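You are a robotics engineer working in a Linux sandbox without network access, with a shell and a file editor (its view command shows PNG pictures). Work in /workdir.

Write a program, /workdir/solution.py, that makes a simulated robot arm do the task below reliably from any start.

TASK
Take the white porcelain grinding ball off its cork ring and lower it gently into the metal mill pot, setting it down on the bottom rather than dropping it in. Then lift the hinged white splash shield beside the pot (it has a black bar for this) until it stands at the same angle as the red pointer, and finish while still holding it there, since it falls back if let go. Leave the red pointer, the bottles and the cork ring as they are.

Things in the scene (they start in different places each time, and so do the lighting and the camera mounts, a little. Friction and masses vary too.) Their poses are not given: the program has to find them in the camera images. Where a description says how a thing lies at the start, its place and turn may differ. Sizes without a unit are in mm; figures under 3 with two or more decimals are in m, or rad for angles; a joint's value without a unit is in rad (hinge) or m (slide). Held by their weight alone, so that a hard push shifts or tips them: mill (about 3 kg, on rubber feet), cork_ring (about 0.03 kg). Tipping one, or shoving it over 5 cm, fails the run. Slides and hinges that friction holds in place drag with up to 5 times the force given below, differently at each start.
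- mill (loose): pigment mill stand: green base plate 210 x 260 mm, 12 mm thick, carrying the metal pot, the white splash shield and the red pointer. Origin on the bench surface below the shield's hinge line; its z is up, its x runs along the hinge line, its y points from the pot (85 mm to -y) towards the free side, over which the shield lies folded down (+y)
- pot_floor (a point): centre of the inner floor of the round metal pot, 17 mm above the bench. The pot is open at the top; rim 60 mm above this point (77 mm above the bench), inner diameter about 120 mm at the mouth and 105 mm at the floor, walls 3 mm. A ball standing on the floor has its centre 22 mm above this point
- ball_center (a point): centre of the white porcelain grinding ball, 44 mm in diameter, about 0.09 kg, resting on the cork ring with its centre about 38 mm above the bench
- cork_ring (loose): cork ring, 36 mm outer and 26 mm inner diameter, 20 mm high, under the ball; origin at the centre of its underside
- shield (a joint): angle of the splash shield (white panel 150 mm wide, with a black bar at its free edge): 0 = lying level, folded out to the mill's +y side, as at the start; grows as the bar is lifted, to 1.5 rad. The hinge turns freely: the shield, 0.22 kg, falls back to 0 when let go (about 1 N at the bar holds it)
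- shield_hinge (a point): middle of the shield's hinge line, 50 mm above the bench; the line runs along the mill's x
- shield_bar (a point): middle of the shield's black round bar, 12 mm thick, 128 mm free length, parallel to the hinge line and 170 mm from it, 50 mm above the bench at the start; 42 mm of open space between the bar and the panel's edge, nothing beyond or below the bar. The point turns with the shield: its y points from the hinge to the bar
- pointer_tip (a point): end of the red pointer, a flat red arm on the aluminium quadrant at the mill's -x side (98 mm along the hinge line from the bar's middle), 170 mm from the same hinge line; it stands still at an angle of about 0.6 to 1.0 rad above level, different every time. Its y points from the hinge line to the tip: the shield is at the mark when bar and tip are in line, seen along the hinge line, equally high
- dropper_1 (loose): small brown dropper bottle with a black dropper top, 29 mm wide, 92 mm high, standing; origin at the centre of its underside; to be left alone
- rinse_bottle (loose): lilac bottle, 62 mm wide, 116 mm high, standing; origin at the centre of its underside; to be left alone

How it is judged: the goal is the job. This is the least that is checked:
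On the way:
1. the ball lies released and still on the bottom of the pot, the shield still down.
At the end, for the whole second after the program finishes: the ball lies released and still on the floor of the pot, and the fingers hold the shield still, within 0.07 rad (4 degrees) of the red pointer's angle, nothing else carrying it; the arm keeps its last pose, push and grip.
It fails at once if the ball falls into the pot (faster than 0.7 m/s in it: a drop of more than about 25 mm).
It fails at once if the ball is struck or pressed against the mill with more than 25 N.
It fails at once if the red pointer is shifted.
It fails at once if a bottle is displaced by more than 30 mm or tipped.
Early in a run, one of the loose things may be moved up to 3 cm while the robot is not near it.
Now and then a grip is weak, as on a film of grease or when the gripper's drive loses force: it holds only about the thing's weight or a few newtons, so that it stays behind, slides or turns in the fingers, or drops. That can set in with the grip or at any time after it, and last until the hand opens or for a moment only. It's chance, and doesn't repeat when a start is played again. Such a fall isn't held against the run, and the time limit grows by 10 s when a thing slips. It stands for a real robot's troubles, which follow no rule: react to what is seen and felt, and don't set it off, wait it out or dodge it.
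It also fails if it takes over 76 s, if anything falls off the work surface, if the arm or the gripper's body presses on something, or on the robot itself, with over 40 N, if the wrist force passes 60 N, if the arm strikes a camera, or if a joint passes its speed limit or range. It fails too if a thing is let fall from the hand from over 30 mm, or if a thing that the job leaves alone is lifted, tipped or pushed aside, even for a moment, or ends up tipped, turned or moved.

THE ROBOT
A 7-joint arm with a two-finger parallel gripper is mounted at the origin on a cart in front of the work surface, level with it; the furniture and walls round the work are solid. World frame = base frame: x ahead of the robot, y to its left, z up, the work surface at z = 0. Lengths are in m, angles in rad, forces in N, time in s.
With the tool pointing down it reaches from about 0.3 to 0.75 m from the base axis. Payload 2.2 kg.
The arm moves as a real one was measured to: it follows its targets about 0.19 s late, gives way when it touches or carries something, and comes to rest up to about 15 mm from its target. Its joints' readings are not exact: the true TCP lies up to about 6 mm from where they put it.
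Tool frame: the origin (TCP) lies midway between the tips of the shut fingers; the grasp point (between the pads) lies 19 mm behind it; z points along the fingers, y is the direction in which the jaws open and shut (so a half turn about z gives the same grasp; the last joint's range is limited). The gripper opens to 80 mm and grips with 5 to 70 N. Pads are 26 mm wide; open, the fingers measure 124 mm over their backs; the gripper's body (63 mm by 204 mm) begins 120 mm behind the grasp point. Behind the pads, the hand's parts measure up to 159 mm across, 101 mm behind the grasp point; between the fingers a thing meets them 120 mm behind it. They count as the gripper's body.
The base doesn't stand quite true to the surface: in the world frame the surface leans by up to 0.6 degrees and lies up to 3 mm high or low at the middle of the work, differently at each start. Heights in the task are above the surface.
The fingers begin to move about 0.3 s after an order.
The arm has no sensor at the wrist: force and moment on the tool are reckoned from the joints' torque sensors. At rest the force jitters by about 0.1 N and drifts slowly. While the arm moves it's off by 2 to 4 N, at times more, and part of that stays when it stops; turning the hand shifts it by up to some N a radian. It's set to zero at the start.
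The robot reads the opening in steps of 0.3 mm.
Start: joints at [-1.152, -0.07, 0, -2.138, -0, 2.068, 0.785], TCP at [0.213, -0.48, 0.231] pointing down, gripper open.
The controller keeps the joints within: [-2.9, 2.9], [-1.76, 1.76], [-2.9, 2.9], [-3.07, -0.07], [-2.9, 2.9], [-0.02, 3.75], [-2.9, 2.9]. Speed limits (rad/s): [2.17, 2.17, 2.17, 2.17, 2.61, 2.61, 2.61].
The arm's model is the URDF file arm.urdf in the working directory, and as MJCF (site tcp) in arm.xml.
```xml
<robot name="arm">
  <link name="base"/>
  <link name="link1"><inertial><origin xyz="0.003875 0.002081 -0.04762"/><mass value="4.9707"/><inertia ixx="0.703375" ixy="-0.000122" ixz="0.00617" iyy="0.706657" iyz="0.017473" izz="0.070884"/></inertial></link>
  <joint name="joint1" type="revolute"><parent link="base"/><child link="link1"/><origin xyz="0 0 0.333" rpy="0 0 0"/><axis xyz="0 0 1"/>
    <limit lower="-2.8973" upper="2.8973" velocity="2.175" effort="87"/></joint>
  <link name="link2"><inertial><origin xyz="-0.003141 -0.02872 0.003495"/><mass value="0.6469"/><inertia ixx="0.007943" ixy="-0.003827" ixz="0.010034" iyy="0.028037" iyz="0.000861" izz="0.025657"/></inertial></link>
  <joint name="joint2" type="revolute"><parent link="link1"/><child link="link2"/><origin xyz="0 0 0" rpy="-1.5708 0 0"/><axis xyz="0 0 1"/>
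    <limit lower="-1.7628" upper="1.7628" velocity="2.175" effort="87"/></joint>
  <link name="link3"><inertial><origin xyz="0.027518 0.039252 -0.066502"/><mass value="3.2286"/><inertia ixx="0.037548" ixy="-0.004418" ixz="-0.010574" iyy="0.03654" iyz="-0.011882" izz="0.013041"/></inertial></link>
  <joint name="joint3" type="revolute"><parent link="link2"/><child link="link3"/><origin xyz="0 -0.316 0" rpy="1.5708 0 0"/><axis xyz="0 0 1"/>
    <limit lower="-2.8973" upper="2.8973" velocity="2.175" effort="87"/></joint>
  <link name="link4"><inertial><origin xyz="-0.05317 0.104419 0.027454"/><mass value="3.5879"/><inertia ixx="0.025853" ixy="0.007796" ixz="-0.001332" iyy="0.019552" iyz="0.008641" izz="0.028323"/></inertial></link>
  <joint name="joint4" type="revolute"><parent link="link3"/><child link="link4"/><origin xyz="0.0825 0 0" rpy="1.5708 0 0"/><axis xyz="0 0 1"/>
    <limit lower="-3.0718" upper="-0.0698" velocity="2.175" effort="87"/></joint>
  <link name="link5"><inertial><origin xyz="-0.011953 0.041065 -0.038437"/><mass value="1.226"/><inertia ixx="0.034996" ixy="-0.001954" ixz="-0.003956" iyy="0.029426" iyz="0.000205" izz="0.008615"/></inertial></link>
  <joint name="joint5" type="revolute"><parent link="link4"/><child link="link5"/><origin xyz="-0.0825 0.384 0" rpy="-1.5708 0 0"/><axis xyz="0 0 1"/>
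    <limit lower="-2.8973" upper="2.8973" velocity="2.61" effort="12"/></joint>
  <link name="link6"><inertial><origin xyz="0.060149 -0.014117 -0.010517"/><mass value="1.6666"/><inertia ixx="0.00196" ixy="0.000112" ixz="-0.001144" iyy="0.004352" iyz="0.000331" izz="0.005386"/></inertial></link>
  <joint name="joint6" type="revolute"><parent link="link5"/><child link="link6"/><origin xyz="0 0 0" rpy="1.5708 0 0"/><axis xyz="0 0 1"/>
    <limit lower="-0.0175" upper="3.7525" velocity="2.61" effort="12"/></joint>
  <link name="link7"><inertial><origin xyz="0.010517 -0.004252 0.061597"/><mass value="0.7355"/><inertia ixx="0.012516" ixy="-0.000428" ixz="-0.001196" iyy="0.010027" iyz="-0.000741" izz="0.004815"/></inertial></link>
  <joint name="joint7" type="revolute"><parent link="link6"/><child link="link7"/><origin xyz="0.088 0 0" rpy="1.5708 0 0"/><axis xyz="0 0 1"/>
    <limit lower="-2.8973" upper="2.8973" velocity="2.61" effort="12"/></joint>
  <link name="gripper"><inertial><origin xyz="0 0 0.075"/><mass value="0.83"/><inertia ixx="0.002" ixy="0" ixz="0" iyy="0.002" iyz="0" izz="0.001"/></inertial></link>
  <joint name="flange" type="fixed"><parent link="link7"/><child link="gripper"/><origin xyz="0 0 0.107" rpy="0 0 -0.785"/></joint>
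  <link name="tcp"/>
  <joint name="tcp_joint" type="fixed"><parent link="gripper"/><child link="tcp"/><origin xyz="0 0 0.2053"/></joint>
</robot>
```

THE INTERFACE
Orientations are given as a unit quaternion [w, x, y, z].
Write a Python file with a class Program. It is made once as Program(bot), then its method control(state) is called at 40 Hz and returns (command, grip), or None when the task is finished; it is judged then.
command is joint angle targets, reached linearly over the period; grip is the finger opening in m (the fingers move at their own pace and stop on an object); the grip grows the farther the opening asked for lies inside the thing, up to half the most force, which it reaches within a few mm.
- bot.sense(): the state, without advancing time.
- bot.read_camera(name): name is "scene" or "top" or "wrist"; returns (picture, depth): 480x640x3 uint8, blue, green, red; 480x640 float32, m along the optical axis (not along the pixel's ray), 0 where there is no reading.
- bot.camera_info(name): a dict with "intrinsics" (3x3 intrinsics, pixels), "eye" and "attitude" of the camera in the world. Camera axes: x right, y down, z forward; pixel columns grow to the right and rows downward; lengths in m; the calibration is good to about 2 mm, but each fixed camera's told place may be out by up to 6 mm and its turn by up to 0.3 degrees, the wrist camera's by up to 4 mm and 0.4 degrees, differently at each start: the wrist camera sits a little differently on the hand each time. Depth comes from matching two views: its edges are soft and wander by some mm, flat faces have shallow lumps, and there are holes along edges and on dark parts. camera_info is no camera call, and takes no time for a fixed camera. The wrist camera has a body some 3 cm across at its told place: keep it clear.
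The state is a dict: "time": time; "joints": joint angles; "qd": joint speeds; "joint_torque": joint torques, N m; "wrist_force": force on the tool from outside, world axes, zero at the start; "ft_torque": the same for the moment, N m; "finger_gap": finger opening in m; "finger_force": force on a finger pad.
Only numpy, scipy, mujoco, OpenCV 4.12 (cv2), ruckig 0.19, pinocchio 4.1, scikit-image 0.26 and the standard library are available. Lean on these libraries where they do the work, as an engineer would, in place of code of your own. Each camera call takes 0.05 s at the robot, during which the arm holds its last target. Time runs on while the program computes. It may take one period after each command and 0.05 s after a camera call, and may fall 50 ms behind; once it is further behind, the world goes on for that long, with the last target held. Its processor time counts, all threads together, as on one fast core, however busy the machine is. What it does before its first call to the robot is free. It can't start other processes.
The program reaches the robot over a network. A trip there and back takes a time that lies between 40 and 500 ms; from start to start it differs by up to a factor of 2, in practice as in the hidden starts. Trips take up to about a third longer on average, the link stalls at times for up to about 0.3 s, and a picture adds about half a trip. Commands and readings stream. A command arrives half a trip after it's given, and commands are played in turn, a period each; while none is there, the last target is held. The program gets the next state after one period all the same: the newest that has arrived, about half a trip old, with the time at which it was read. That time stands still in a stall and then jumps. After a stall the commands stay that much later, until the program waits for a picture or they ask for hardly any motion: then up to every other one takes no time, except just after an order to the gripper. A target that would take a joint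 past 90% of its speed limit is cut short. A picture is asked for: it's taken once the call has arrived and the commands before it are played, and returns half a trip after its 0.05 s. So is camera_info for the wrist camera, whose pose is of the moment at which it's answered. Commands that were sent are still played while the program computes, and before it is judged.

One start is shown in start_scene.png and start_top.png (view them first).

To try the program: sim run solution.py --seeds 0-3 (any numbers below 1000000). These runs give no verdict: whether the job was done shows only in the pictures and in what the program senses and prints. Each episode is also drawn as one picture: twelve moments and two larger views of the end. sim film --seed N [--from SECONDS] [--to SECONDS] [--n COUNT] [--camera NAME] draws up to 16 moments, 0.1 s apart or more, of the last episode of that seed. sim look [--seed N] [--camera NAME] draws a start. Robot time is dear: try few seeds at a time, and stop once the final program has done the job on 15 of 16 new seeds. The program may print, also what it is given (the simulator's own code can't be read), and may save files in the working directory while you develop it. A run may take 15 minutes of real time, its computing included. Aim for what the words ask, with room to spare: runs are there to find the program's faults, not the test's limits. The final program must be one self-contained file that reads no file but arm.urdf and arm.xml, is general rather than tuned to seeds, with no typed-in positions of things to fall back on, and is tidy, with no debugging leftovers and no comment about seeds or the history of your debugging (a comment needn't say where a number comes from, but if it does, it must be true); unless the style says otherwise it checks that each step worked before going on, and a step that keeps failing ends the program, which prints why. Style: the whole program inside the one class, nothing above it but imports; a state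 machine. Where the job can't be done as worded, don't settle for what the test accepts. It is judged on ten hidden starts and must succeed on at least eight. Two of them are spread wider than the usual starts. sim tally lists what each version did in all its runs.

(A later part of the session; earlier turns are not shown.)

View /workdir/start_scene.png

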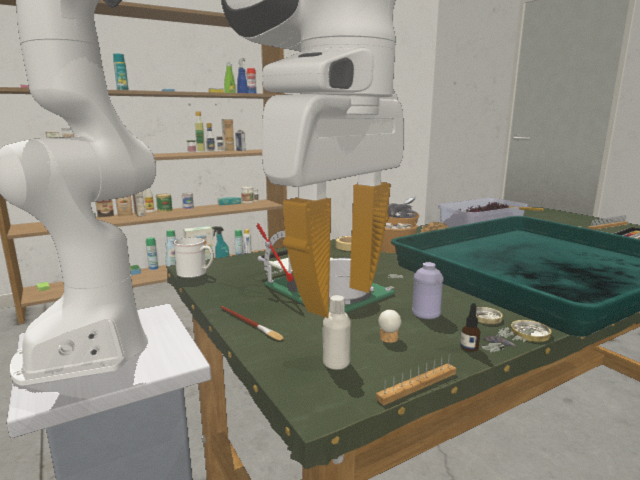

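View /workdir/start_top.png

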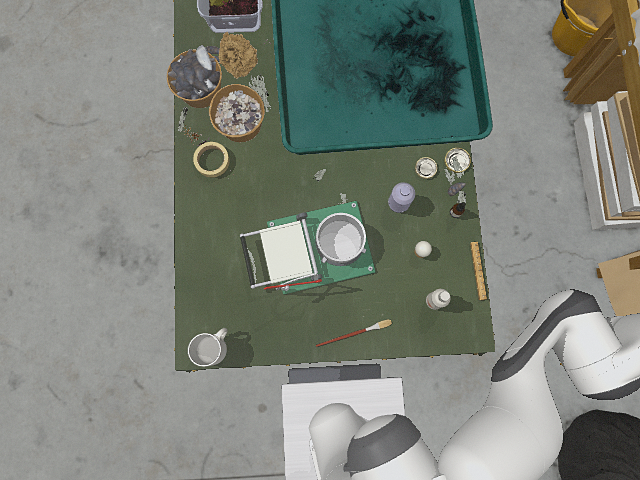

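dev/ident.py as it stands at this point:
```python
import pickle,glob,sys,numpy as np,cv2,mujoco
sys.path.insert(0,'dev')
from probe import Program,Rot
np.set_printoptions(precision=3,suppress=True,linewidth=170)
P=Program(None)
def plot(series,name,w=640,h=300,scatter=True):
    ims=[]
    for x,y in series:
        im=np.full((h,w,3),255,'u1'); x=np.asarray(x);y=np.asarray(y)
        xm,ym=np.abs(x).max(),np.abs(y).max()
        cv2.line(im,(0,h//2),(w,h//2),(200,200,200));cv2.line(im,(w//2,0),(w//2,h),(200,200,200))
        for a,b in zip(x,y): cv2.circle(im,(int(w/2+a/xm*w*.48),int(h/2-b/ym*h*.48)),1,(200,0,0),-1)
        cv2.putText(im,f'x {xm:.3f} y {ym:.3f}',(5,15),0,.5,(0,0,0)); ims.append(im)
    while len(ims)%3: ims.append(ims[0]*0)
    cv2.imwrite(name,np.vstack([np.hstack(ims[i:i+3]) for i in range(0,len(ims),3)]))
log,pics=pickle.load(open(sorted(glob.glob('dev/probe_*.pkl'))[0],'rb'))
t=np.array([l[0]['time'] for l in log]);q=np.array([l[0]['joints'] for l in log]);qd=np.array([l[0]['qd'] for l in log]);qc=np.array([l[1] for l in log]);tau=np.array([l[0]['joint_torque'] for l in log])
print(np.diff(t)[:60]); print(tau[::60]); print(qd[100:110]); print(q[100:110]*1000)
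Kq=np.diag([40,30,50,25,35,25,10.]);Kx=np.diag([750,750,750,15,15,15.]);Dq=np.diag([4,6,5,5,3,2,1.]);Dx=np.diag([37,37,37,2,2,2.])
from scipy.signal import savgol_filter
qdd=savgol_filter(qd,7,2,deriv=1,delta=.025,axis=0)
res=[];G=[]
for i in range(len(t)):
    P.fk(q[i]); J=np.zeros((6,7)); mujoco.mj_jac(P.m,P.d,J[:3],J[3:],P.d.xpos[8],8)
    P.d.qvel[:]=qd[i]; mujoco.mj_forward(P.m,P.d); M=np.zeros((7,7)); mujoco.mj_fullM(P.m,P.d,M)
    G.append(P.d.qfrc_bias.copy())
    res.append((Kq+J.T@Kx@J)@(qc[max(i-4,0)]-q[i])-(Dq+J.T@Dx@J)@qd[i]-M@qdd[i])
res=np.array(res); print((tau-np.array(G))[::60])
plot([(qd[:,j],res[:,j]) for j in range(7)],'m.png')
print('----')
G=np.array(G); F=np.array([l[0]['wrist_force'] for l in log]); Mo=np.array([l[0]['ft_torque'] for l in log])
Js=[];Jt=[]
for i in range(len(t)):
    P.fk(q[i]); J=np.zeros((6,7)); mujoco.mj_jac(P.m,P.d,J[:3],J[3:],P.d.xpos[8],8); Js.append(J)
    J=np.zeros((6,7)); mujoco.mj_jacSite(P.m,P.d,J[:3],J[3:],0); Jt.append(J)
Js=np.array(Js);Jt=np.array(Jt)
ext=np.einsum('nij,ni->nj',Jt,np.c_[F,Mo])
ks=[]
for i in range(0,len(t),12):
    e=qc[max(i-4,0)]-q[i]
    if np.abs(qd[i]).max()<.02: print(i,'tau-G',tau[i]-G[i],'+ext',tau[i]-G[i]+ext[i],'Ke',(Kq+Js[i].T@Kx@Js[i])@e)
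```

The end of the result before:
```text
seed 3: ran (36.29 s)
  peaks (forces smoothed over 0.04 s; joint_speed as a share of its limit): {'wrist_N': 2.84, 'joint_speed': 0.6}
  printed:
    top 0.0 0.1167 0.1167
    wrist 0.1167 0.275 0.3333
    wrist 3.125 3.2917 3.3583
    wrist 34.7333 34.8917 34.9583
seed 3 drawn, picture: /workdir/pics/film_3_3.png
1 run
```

```bash
cd /workdir; cat > dev/ident2.py <<'E'
import pickle,glob,sys,numpy as np,cv2,mujoco
sys.path.insert(0,'dev')
exec(open('dev/ident.py').read().split("log,pics=")[0])
from scipy.signal import savgol_filter
from scipy.optimize import least_squares
log,pics=pickle.load(open(sorted(glob.glob('dev/id_*.pkl'))[0],'rb'))
t=np.array([l[0]['time'] for l in log]);q=np.array([l[0]['joints'] for l in log]);qd=np.array([l[0]['qd'] for l in log]);qc=np.array([l[1] for l in log])
i0=np.where(t>3.4)[0][0]; t,q,qd,qc=t[i0:],q[i0:],qd[i0:],qc[i0:]
n=np.arange(len(t)); off=t-n*.025; print('off',off[::50])
tc=n*.025+np.percentile(off,90)
ut,ui=np.unique(t,return_index=True); tt=np.arange(t[0],t[-1],.025)
q=np.array([np.interp(tt,ut,q[ui,j]) for j in range(7)]).T; qd=np.array([np.interp(tt,ut,qd[ui,j]) for j in range(7)]).T
qdd=savgol_filter(qd,7,2,deriv=1,delta=.025,axis=0)
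Js=[];Mq=[];Jt=[]
for i in range(len(tt)):
    P.fk(q[i]); J=np.zeros((6,7)); mujoco.mj_jac(P.m,P.d,J[:3],J[3:],P.d.xpos[8],8); Js.append(J)
    P.d.qvel[:]=0; mujoco.mj_forward(P.m,P.d); M=np.zeros((7,7)); mujoco.mj_fullM(P.m,P.d,M); Mq.append(M@qdd[i])
Js=np.array(Js);Mq=np.array(Mq)
A=np.einsum('nki,nkj->nij',Js[:,:3],Js[:,:3]);B=np.einsum('nki,nkj->nij',Js[:,3:],Js[:,3:])
Kq=np.array([40,30,50,25,35,25,10.]);Dq=np.array([4,6,5,5,3,2,1.])
mv=lambda A,x:np.einsum('nij,nj->ni',A,x)
def res(d,k=(750,15,37,2),Kq=Kq,Dq=Dq):
    c=np.array([np.interp(tt-d,tc,qc[:,j]) for j in range(7)]).T; e=c-q
    return Kq*e+mv(k[0]*A+k[1]*B,e)-Dq*qd-mv(k[2]*A+k[3]*B,qd)-Mq
for lo,hi in((5,16),(16.5,21),(25,32)):
  w=(tt>lo)&(tt<hi); m=(abs(qd)>.015)&w[:,None]
  def f(x): return ((res(x[0])-x[1:8]*np.sign(qd)-x[8:15]-x[15:22]*qd))[m]
  r=least_squares(f,np.r_[.1,np.zeros(21)]); print(r.x[0],r.x[1:].reshape(3,7),r.fun.std())
  if lo==5: R=res(r.x[0]); plot([(qd[w,j],R[w,j]) for j in range(7)],'m.png')
  def f(x): return ((res(x[0],x[15:19],x[19:26],x[26:33])-x[1:8]*np.sign(qd)-x[8:15]))[m]
  r=least_squares(lambda x:np.r_[f(x),(x[19:26]/Kq-1)*3,(x[15]/750-1)*30],np.r_[.1,np.zeros(14),750,15,37,2,Kq,Dq],x_scale='jac'); print(' free',r.x[0],r.x[1:15].reshape(2,7),r.x[15:19],r.x[19:].reshape(2,7),r.fun.std())
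cv2.imwrite('w0.png',np.hstack([p['im'] for p in pics[2:]]))
E
python3 dev/ident2.py
```

View /workdir/m.png

View /workdir/w0.png

```text
off [3.425 3.433 3.417 3.433 3.433 3.433 3.433 3.433 3.425 3.425 3.433 3.433 3.433 3.425 3.425 3.425 3.425 3.425 3.425 3.433 3.425 3.425 3.392 3.433 3.425 3.433]
0.26002785233586895 [[  1.453   0.843   1.397   0.865   0.888   0.73    0.327]
 [  0.167  -1.283  -0.035   2.073   0.147   0.262  -0.076]
 [-10.213  11.476 -16.303   5.091  -2.979  -0.647  -0.908]] 0.496665555654037
 free 0.25233636204750404 [[ 0.968  0.834  1.228  0.589  0.201  0.371  0.099]
 [-0.001 -0.868 -0.001  1.26   0.029  0.078 -0.022]] [547.606  -3.513  45.558  -2.284] [[ 19.081  43.683  39.745   3.004  16.343  26.682  10.115]
 [ -6.933  12.916 -13.46    4.419   2.796   5.299   2.919]] 0.357218160419442
0.34855985401543893 [[ 0.622  1.032  0.176  0.765  0.875  0.747  0.272]
 [-0.034 -1.381  0.081  1.934  0.076  0.2    0.015]
 [ 6.132  6.969  8.299  5.89  -2.164 -1.592 -0.965]] 0.5327243273683752
 free 0.33410200334854295 [[ 0.637  0.914  0.595  0.664  0.865  0.819  0.461]
 [-0.007 -1.3   -0.029  1.785  0.173  0.217 -0.033]] [662.412  23.233  51.949   2.173] [[30.979 20.72  49.078 26.026 32.553 22.08   9.321]
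 [ 4.734  7.081  6.031  6.564  2.589  1.082  0.459]] 0.2519237096942822
0.25358821924915737 [[ 1.062  1.571  0.817  1.138  0.773  0.804  0.318]
 [ 0.293 -1.939  0.556  2.006 -0.249  0.207 -0.009]
 [ 0.604 -0.708 -2.249  0.039 -1.909 -2.064 -1.356]] 0.22443243532600501
 free 0.2216081598720411 [[ 1.161  1.498  1.184  1.177  0.958  1.008  0.392]
 [ 0.192 -1.783  0.598  2.022 -0.286  0.204 -0.012]] [717.42   21.216  63.135   1.984] [[40.872 33.628 71.46  30.503 38.05  29.285 10.15 ]
 [ 2.714  8.526  4.287  5.108  3.246  1.911  1.474]] 0.12396277660637321
```

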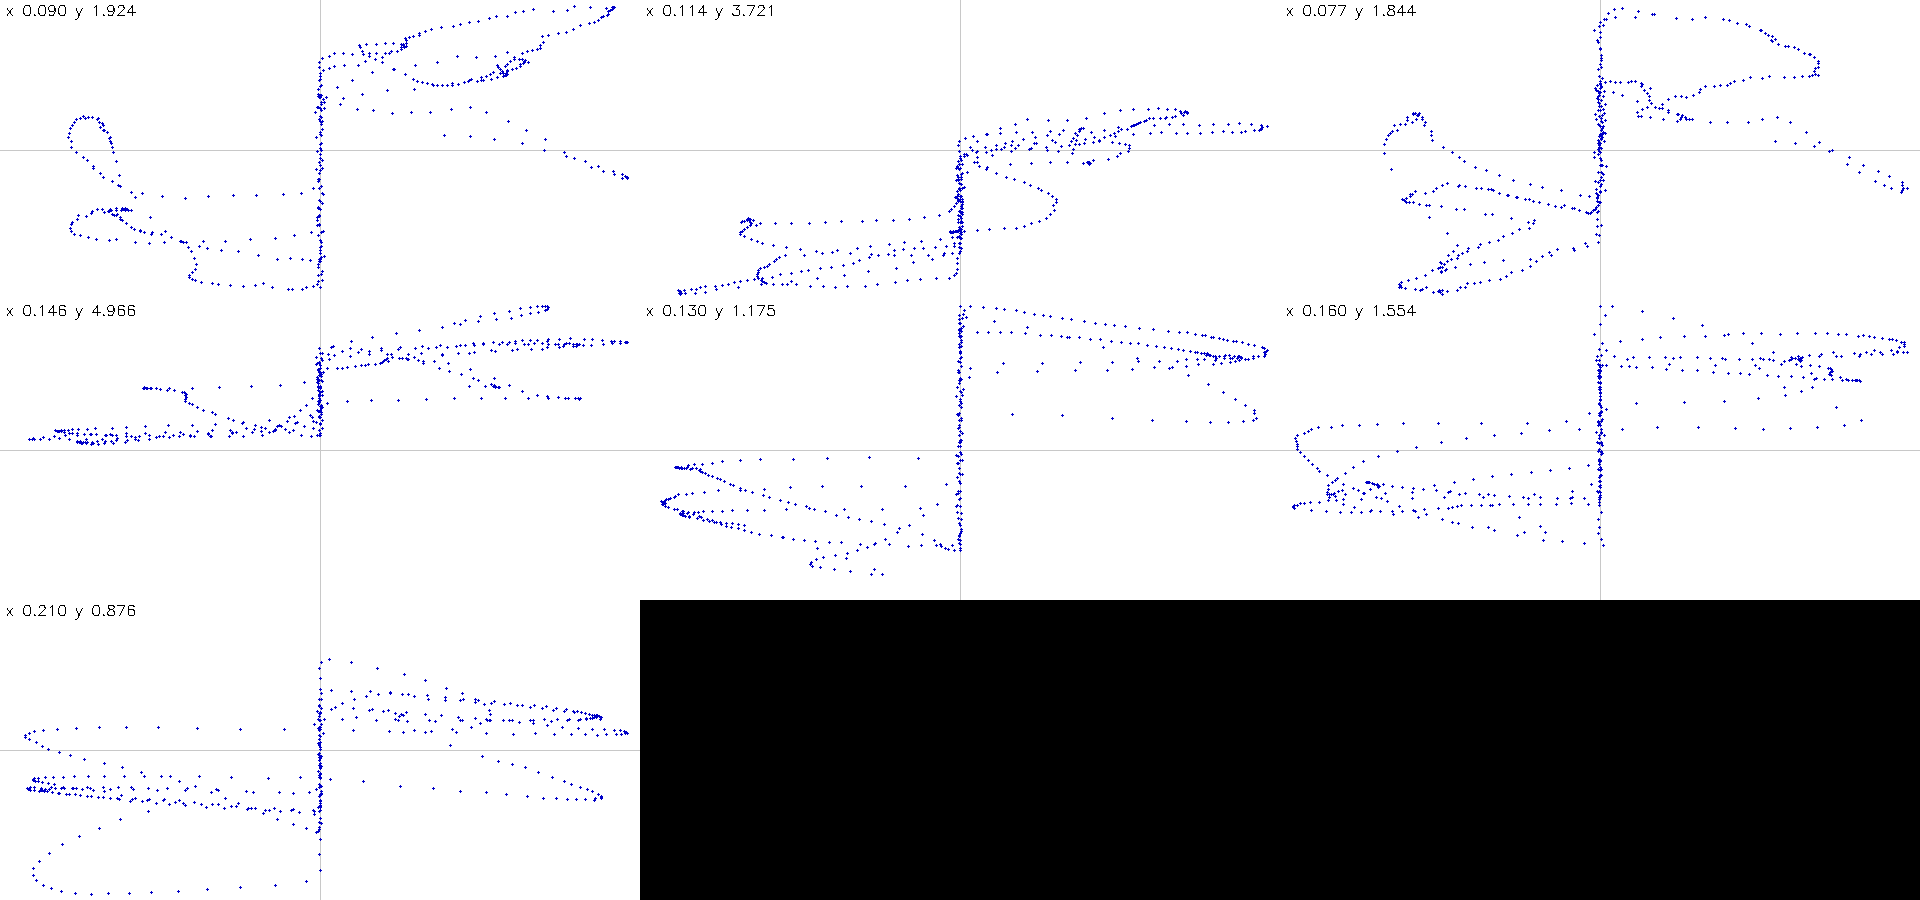

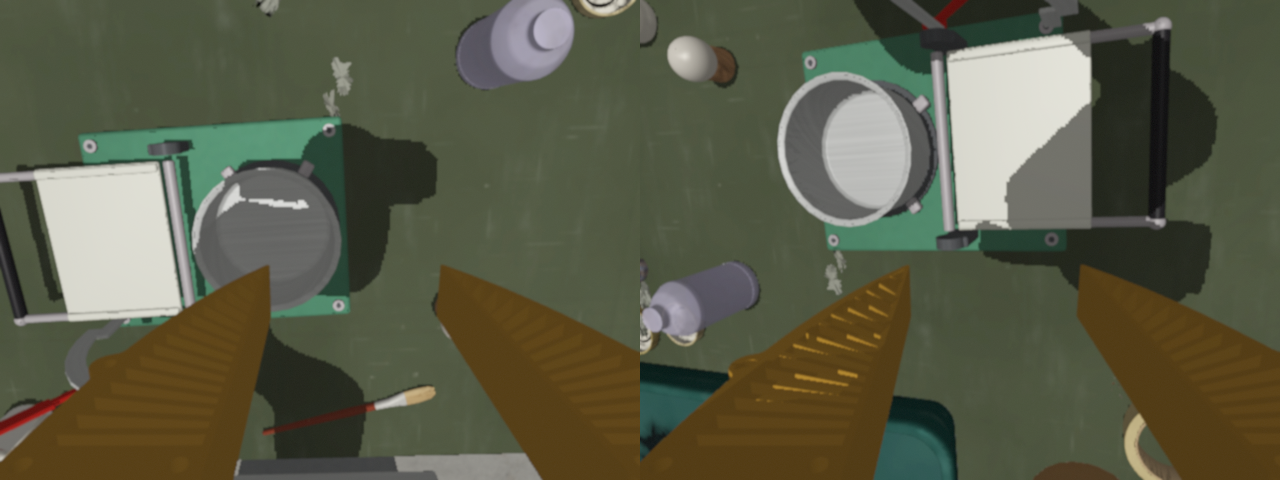

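```bash
cd /workdir; python3 - <<'E'
s=open('dev/ident2.py').read().split("for lo,hi in")[0]
s+='''
kn=np.arange(3.5,35,.5); nk=len(kn)
w=(tt>3.6)&(tt<34)&(abs(qd).max(1)<.7); m=(abs(qd)>.015)&w[:,None]
def full(x):
    d=np.interp(tt,kn,x[32:]); return res(d,x[14:18],x[18:25],x[25:32])
def f(x): return (full(x)-x[0:7]*np.sign(qd)-x[7:14])[m]
x0=np.r_[np.ones(7)*.8,np.zeros(7),750,15,37,2,Kq,Dq,np.ones(nk)*.25]
r=least_squares(lambda x:np.r_[f(x),(x[18:25]/Kq-1)*3,(x[14]/750-1)*100,np.diff(x[32:])*3],x0,x_scale='jac',loss='soft_l1',f_scale=.15); x=r.x
print(x[:14].reshape(2,7),x[14:18],x[18:32].reshape(2,7),x[32:],np.median(abs(f(x))),sep='\\n')
R=full(x); w=w&(abs(qd).max(1)<.25); plot([(qd[w,j],R[w,j]) for j in range(7)],'m.png')
'''
open('dev/ident3.py','w').write(s)
E
python3 dev/ident3.py
```

View /workdir/m.png

```text
off [3.425 3.433 3.417 3.433 3.433 3.433 3.433 3.433 3.425 3.425 3.433 3.433 3.433 3.425 3.425 3.425 3.425 3.425 3.425 3.433 3.425 3.425 3.392 3.433 3.425 3.433]
[[ 0.718  0.857  0.649  0.648  0.35   0.635  0.251]
 [ 0.025 -0.694  0.057  1.037  0.004  0.063 -0.02 ]]
[353.883  11.348  35.439   1.513]
[[32.705 27.438 37.369 20.005  9.058 21.145  8.339]
 [ 4.455  5.377  4.885  4.587  0.863  2.229  1.143]]
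[0.147 0.158 0.173 0.155 0.162 0.156 0.165 0.153 0.189 0.241 0.218 0.219 0.213 0.216 0.216 0.211 0.22  0.223 0.218 0.217 0.215 0.208 0.216 0.215 0.34  0.335 0.323 0.293
 0.292 0.292 0.288 0.29  0.29  0.288 0.292 0.292 0.283 0.268 0.264 0.272 0.241 0.244 0.255 0.233 0.197 0.194 0.177 0.175 0.199 0.208 0.197 0.188 0.192 0.167 0.2   0.202
 0.214 0.19  0.18  0.154 0.157 0.176 0.176]
0.04075718056624642
```

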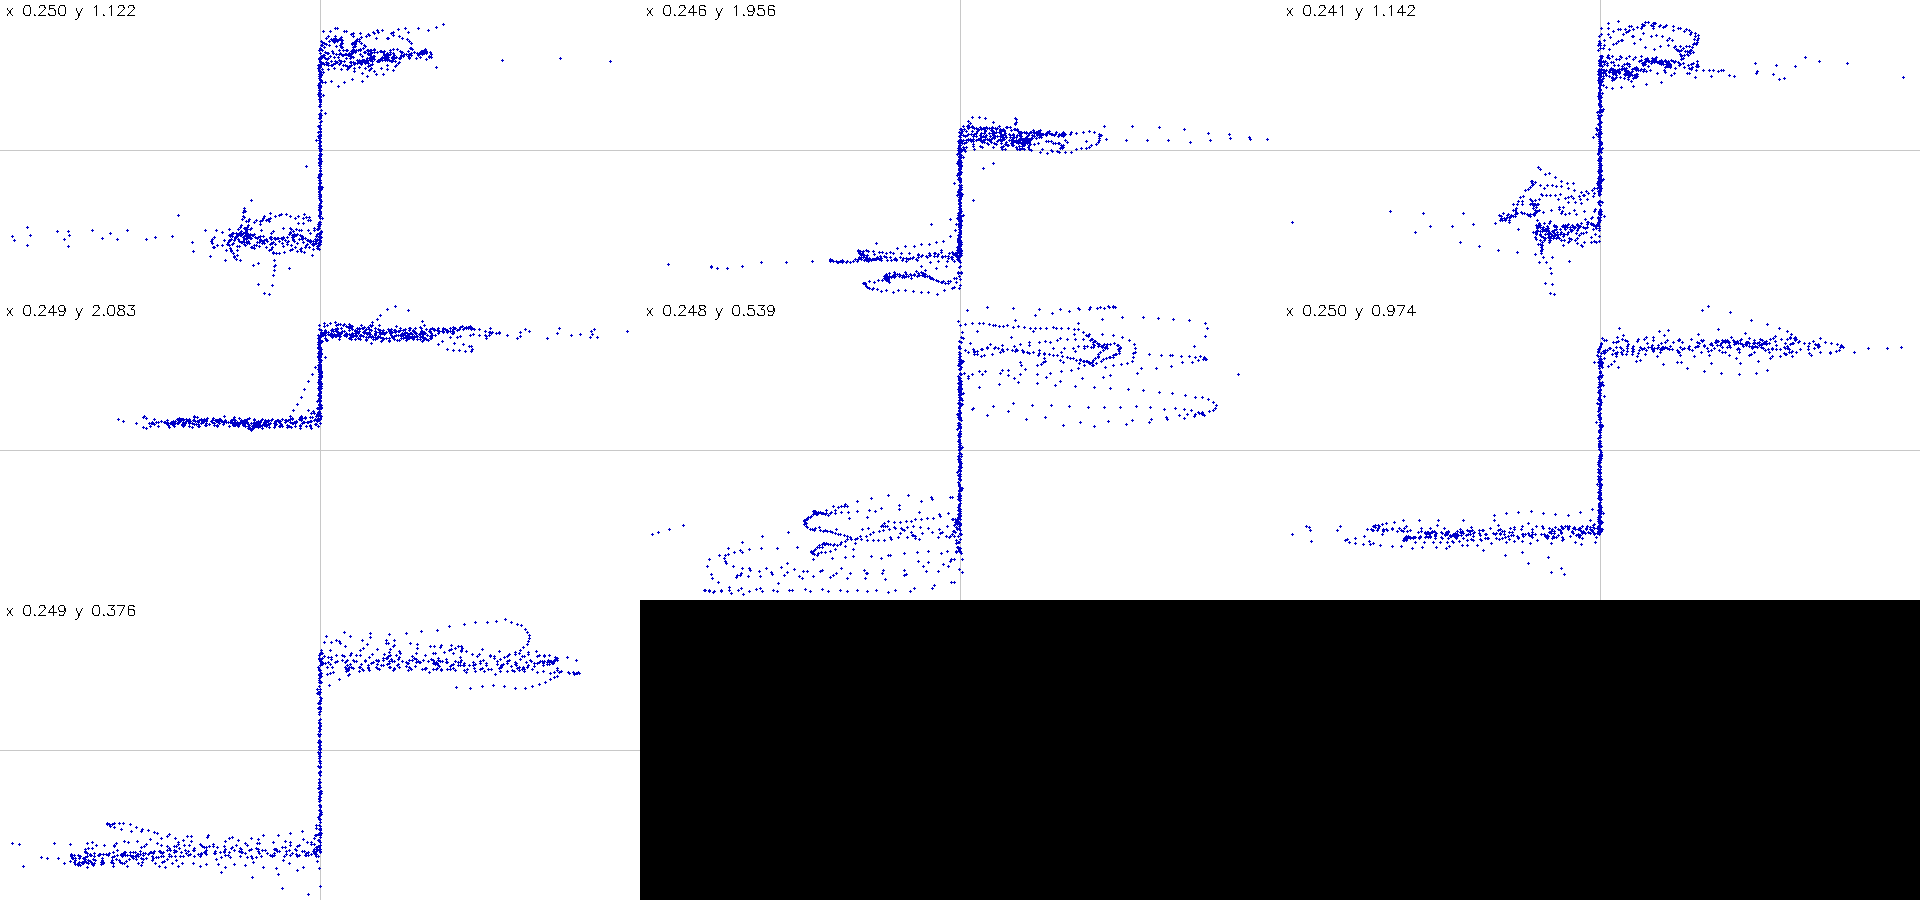

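```bash
cd /workdir; python3 - <<'E'
s=open('dev/ident2.py').read().split("for lo,hi in")[0]
s+='''
kn=np.arange(3.5,35,.25); nk=len(kn)
w=(tt>3.6)&(tt<34)&(abs(qd).max(1)<.7); m=(abs(qd)>.015)&w[:,None]
G=[]
for i in range(len(tt)):
    P.d.qpos[:]=q[i];P.d.qvel[:]=0; mujoco.mj_forward(P.m,P.d); G.append(P.d.qfrc_bias.copy())
G=np.array(G); print(G[::150])
def full(x):
    d=np.interp(tt,kn,x[32:]); return res(d,(400,15,37,2))-x[14:21]*qd-x[21:28]*(G-G.mean(0))
def f(x): return (full(x)-x[0:7]*np.sign(qd)-x[7:14])[m]
x0=np.r_[np.ones(7)*.8,np.zeros(25),np.ones(nk)*.25]
r=least_squares(lambda x:np.r_[f(x),x[14:21]*.3,x[21:32]*2,np.diff(x[32:])*3],x0,x_scale='jac',loss='soft_l1',f_scale=.15); x=r.x
print(x[:28].reshape(4,7),G.mean(0),x[32:],np.median(abs(f(x))),sep='\\n')
R=full(x); w=w&(abs(qd).max(1)<.25); plot([(qd[w,j],R[w,j]) for j in range(7)],'m.png')
'''
open('dev/ident3.py','w').write(s)
E
python3 dev/ident3.py
```

View /workdir/m.png

```text
off [3.425 3.433 3.417 3.433 3.433 3.433 3.433 3.433 3.425 3.425 3.433 3.433 3.433 3.425 3.425 3.425 3.425 3.425 3.425 3.433 3.425 3.425 3.392 3.433 3.425 3.433]
[[  0.    -22.296  -1.581  22.839   0.575   2.444  -0.001]
 [  0.    -22.182  -1.999  23.014   0.534   2.28    0.006]
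 [  0.    -22.233  -2.077  23.222   0.602   2.596   0.002]
 [  0.    -23.531  -1.639  23.256   0.642   2.494  -0.001]
 [  0.    -25.144  -0.968  23.265   0.563   2.493   0.005]
 [  0.    -23.563  -1.516  23.2     0.624   2.441   0.001]
 [  0.    -29.083   5.345  22.31    0.325   1.989  -0.016]
 [  0.    -29.477   5.813  22.114   0.38    1.803  -0.021]
 [  0.    -29.987   5.487  22.219   0.236   1.812  -0.022]]
[[ 0.848  0.995  0.828  0.744  0.771  0.773  0.317]
 [ 0.034 -0.813  0.117  1.231  0.012  0.068 -0.027]
 [ 1.422 -0.034  0.639  0.429  0.915  0.295  0.19 ]
 [-0.     0.049  0.056 -0.016  0.805  0.019 -0.034]]
[  0.    -25.671   0.786  22.823   0.496   2.212  -0.007]
[0.15  0.157 0.168 0.167 0.171 0.166 0.166 0.165 0.164 0.165 0.164 0.17  0.166 0.163 0.166 0.16  0.198 0.237 0.219 0.225 0.224 0.226 0.223 0.222 0.218 0.219 0.221 0.224
 0.224 0.227 0.219 0.219 0.223 0.225 0.227 0.23  0.227 0.223 0.222 0.222 0.222 0.223 0.22  0.222 0.223 0.225 0.206 0.307 0.35  0.347 0.343 0.358 0.352 0.298 0.302 0.304
 0.303 0.3   0.301 0.303 0.302 0.298 0.303 0.3   0.303 0.298 0.3   0.299 0.3   0.302 0.302 0.306 0.293 0.283 0.273 0.274 0.274 0.275 0.275 0.252 0.25  0.25  0.249 0.25
 0.25  0.254 0.21  0.201 0.2   0.204 0.203 0.199 0.201 0.203 0.198 0.199 0.201 0.202 0.204 0.196 0.2   0.201 0.2   0.2   0.209 0.203 0.201 0.199 0.202 0.204 0.205 0.203
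 0.201 0.205 0.201 0.193 0.196 0.187 0.171 0.167 0.17  0.176 0.213 0.213 0.213 0.213]
0.026829550529748267
```

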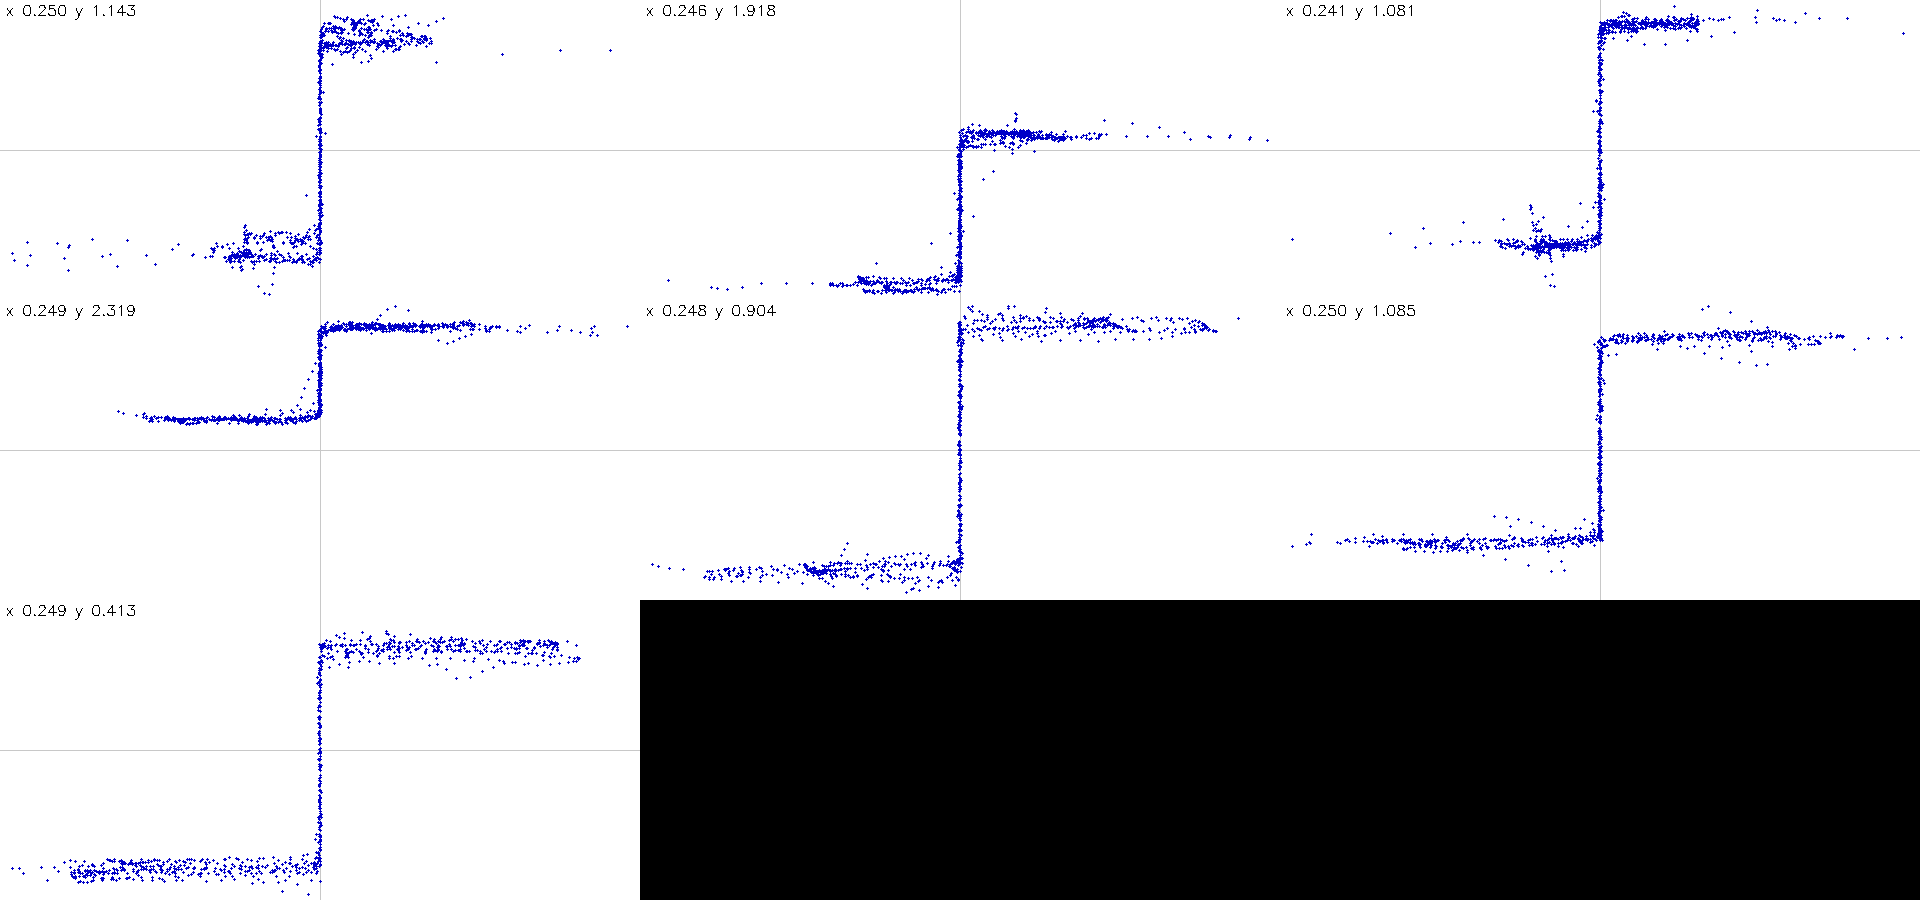

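```bash
cd /workdir; cat > dev/ident4.py <<'E'
import pickle,glob,sys,numpy as np,cv2,mujoco
sys.path.insert(0,'dev')
exec(open('dev/ident.py').read().split("log,pics=")[0])
from scipy.signal import savgol_filter
from scipy.optimize import least_squares
Kq=np.diag([40,30,50,25,35,25,10.]);Kx=np.diag([400,400,400,15,15,15.]);Dq=np.diag([4,6,5,5,3,2,1.]);Dx=np.diag([37,37,37,2,2,2.])
rowsA=[];rowsb=[];rowsj=[];rowsq=[]
for f in sys.argv[1:]:
    log=pickle.load(open(f,'rb'))[0]
    t=np.array([l[0]['time'] for l in log]);q=np.array([l[0]['joints'] for l in log]);qd=np.array([l[0]['qd'] for l in log]);qc=np.array([l[1] for l in log]); gap=np.array([np.max(l[0]['finger_force']) for l in log])
    qdd=savgol_filter(qd,7,2,deriv=1,delta=.025,axis=0); n=np.arange(len(t))
    K=[];rest=[];Y=[]
    for i in n:
        P.d.qpos[:]=q[i];P.d.qvel[:]=qd[i];P.d.qacc[:]=qdd[i]; mujoco.mj_inverse(P.m,P.d); tau=P.d.qfrc_inverse.copy()
        P.d.qvel[:]=0;P.d.qacc[:]=0; mujoco.mj_inverse(P.m,P.d); G=P.d.qfrc_inverse.copy()
        J=np.zeros((6,7)); mujoco.mj_jac(P.m,P.d,J[:3],J[3:],P.d.xpos[8],8); R=P.d.xmat[8].reshape(3,3)
        K.append(Kq+J.T@Kx@J); rest.append((Dq+J.T@Dx@J)@qd[i]+tau-G)
        Y.append(np.c_[np.diag(np.sign(qd[i])),np.eye(7),np.diag(qd[i]),J[2],np.array([J[3:].T@np.cross(R[:,k],[0,0,1]) for k in range(3)]).T,np.diag(q[i]-[0,0,0,-2.2,0,2.2,0])])
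    K=np.array(K);rest=np.array(rest);Y=np.array(Y)
    x=np.r_[.85,1,.83,.74,.77,.77,.32, 0,-.8,.1,1.23,0,.07,0, np.zeros(18)]
    for a in range(0,len(t)-20,20):
        w=n[a:a+20]; m=(abs(qd[w])>.015)
        if m.sum()<25 or np.diff(t[max(a-12,0):a+20]).max()>.06 or abs(qd[w]).max()>.6 or gap[w].max()>0: continue
        best=None
        for d in np.arange(3,16,.1):
            c=np.array([np.interp(w-d,n,qc[:,j]) for j in range(7)]).T; b=np.einsum('nij,nj->ni',K[w],c-q[w])-rest[w]
            e=np.abs((b-Y[w]@x)[m]).mean()
            if best is None or e<best[0]: best=(e,b)
        rowsA.append(Y[w][m]);rowsb.append(best[1][m]);rowsj.append(np.nonzero(m)[1])
A=np.vstack(rowsA);b=np.concatenate(rowsb);jj=np.concatenate(rowsj)
for name,cols in(('const',range(21)),('payload',range(25)),('spring',list(range(21))+list(range(25,32))),('all',range(32))):
    B=A[:,list(cols)]; r=least_squares(lambda x:np.r_[B@x-b,.05*x],np.zeros(B.shape[1]),loss='soft_l1',f_scale=.05); e=B@r.x-b
    print(name,r.x[:21].reshape(3,7),r.x[21:],np.array([np.percentile(abs(e[jj==j]),75) for j in range(7)]),sep='\n')
E
python3 dev/ident4.py dev/probe_*.pkl dev/id_*.pkl
python3 - <<'E'
import pickle,glob,cv2,numpy as np
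r=[]
for f in sorted(glob.glob('dev/probe_*.pkl')):
    p=pickle.load(open(f,'rb'))[1]
    up=lambda a:cv2.resize(a,(640,480),interpolation=cv2.INTER_CUBIC)
    r.append(np.hstack([up(p[5]['im'][170:410,20:340]),up(p[9]['im'][150:390,200:520]),up(p[12]['im'][200:320,220:380])]))
cv2.imwrite('m.png',np.vstack(r))
E
```

View /workdir/m.png

```text
const
[[ 0.859  0.841  0.845  0.702  0.832  0.758  0.31 ]
 [ 0.029 -0.669  0.033  1.215  0.085  0.08  -0.023]
 [ 0.404  0.711 -0.304  0.699  0.39   0.309  0.184]]
[]
[0.209 0.265 0.28  0.132 0.163 0.06  0.048]
payload
[[ 0.859  0.911  0.824  0.71   0.785  0.747  0.309]
 [ 0.029  0.492  0.075  0.021  0.023 -0.06  -0.027]
 [ 0.404  0.334  0.088  0.598  0.621  0.373  0.194]]
[ 2.713 -0.065 -0.13   0.189]
[0.209 0.163 0.199 0.124 0.053 0.053 0.041]
spring
[[ 0.852  0.876  0.838  0.703  0.757  0.756  0.306]
 [ 0.182 -0.738 -0.277  1.207  0.085  0.096 -0.023]
 [ 0.559  0.766 -0.085  0.687  0.812  0.327  0.205]]
[ 0.27  -0.856  0.621  0.028  0.705  0.042 -0.013]
[0.192 0.192 0.214 0.132 0.069 0.057 0.04 ]
all
[[ 0.852  0.906  0.824  0.71   0.78   0.753  0.307]
 [ 0.182  0.287 -0.085  0.202  0.028 -0.076 -0.025]
 [ 0.559  0.397  0.157  0.601  0.659  0.347  0.203]]
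[ 2.261 -0.04  -0.113  0.176  0.27  -0.217  0.293  0.044  0.116 -0.091 -0.008]
[0.192 0.165 0.188 0.121 0.057 0.055 0.039]
```

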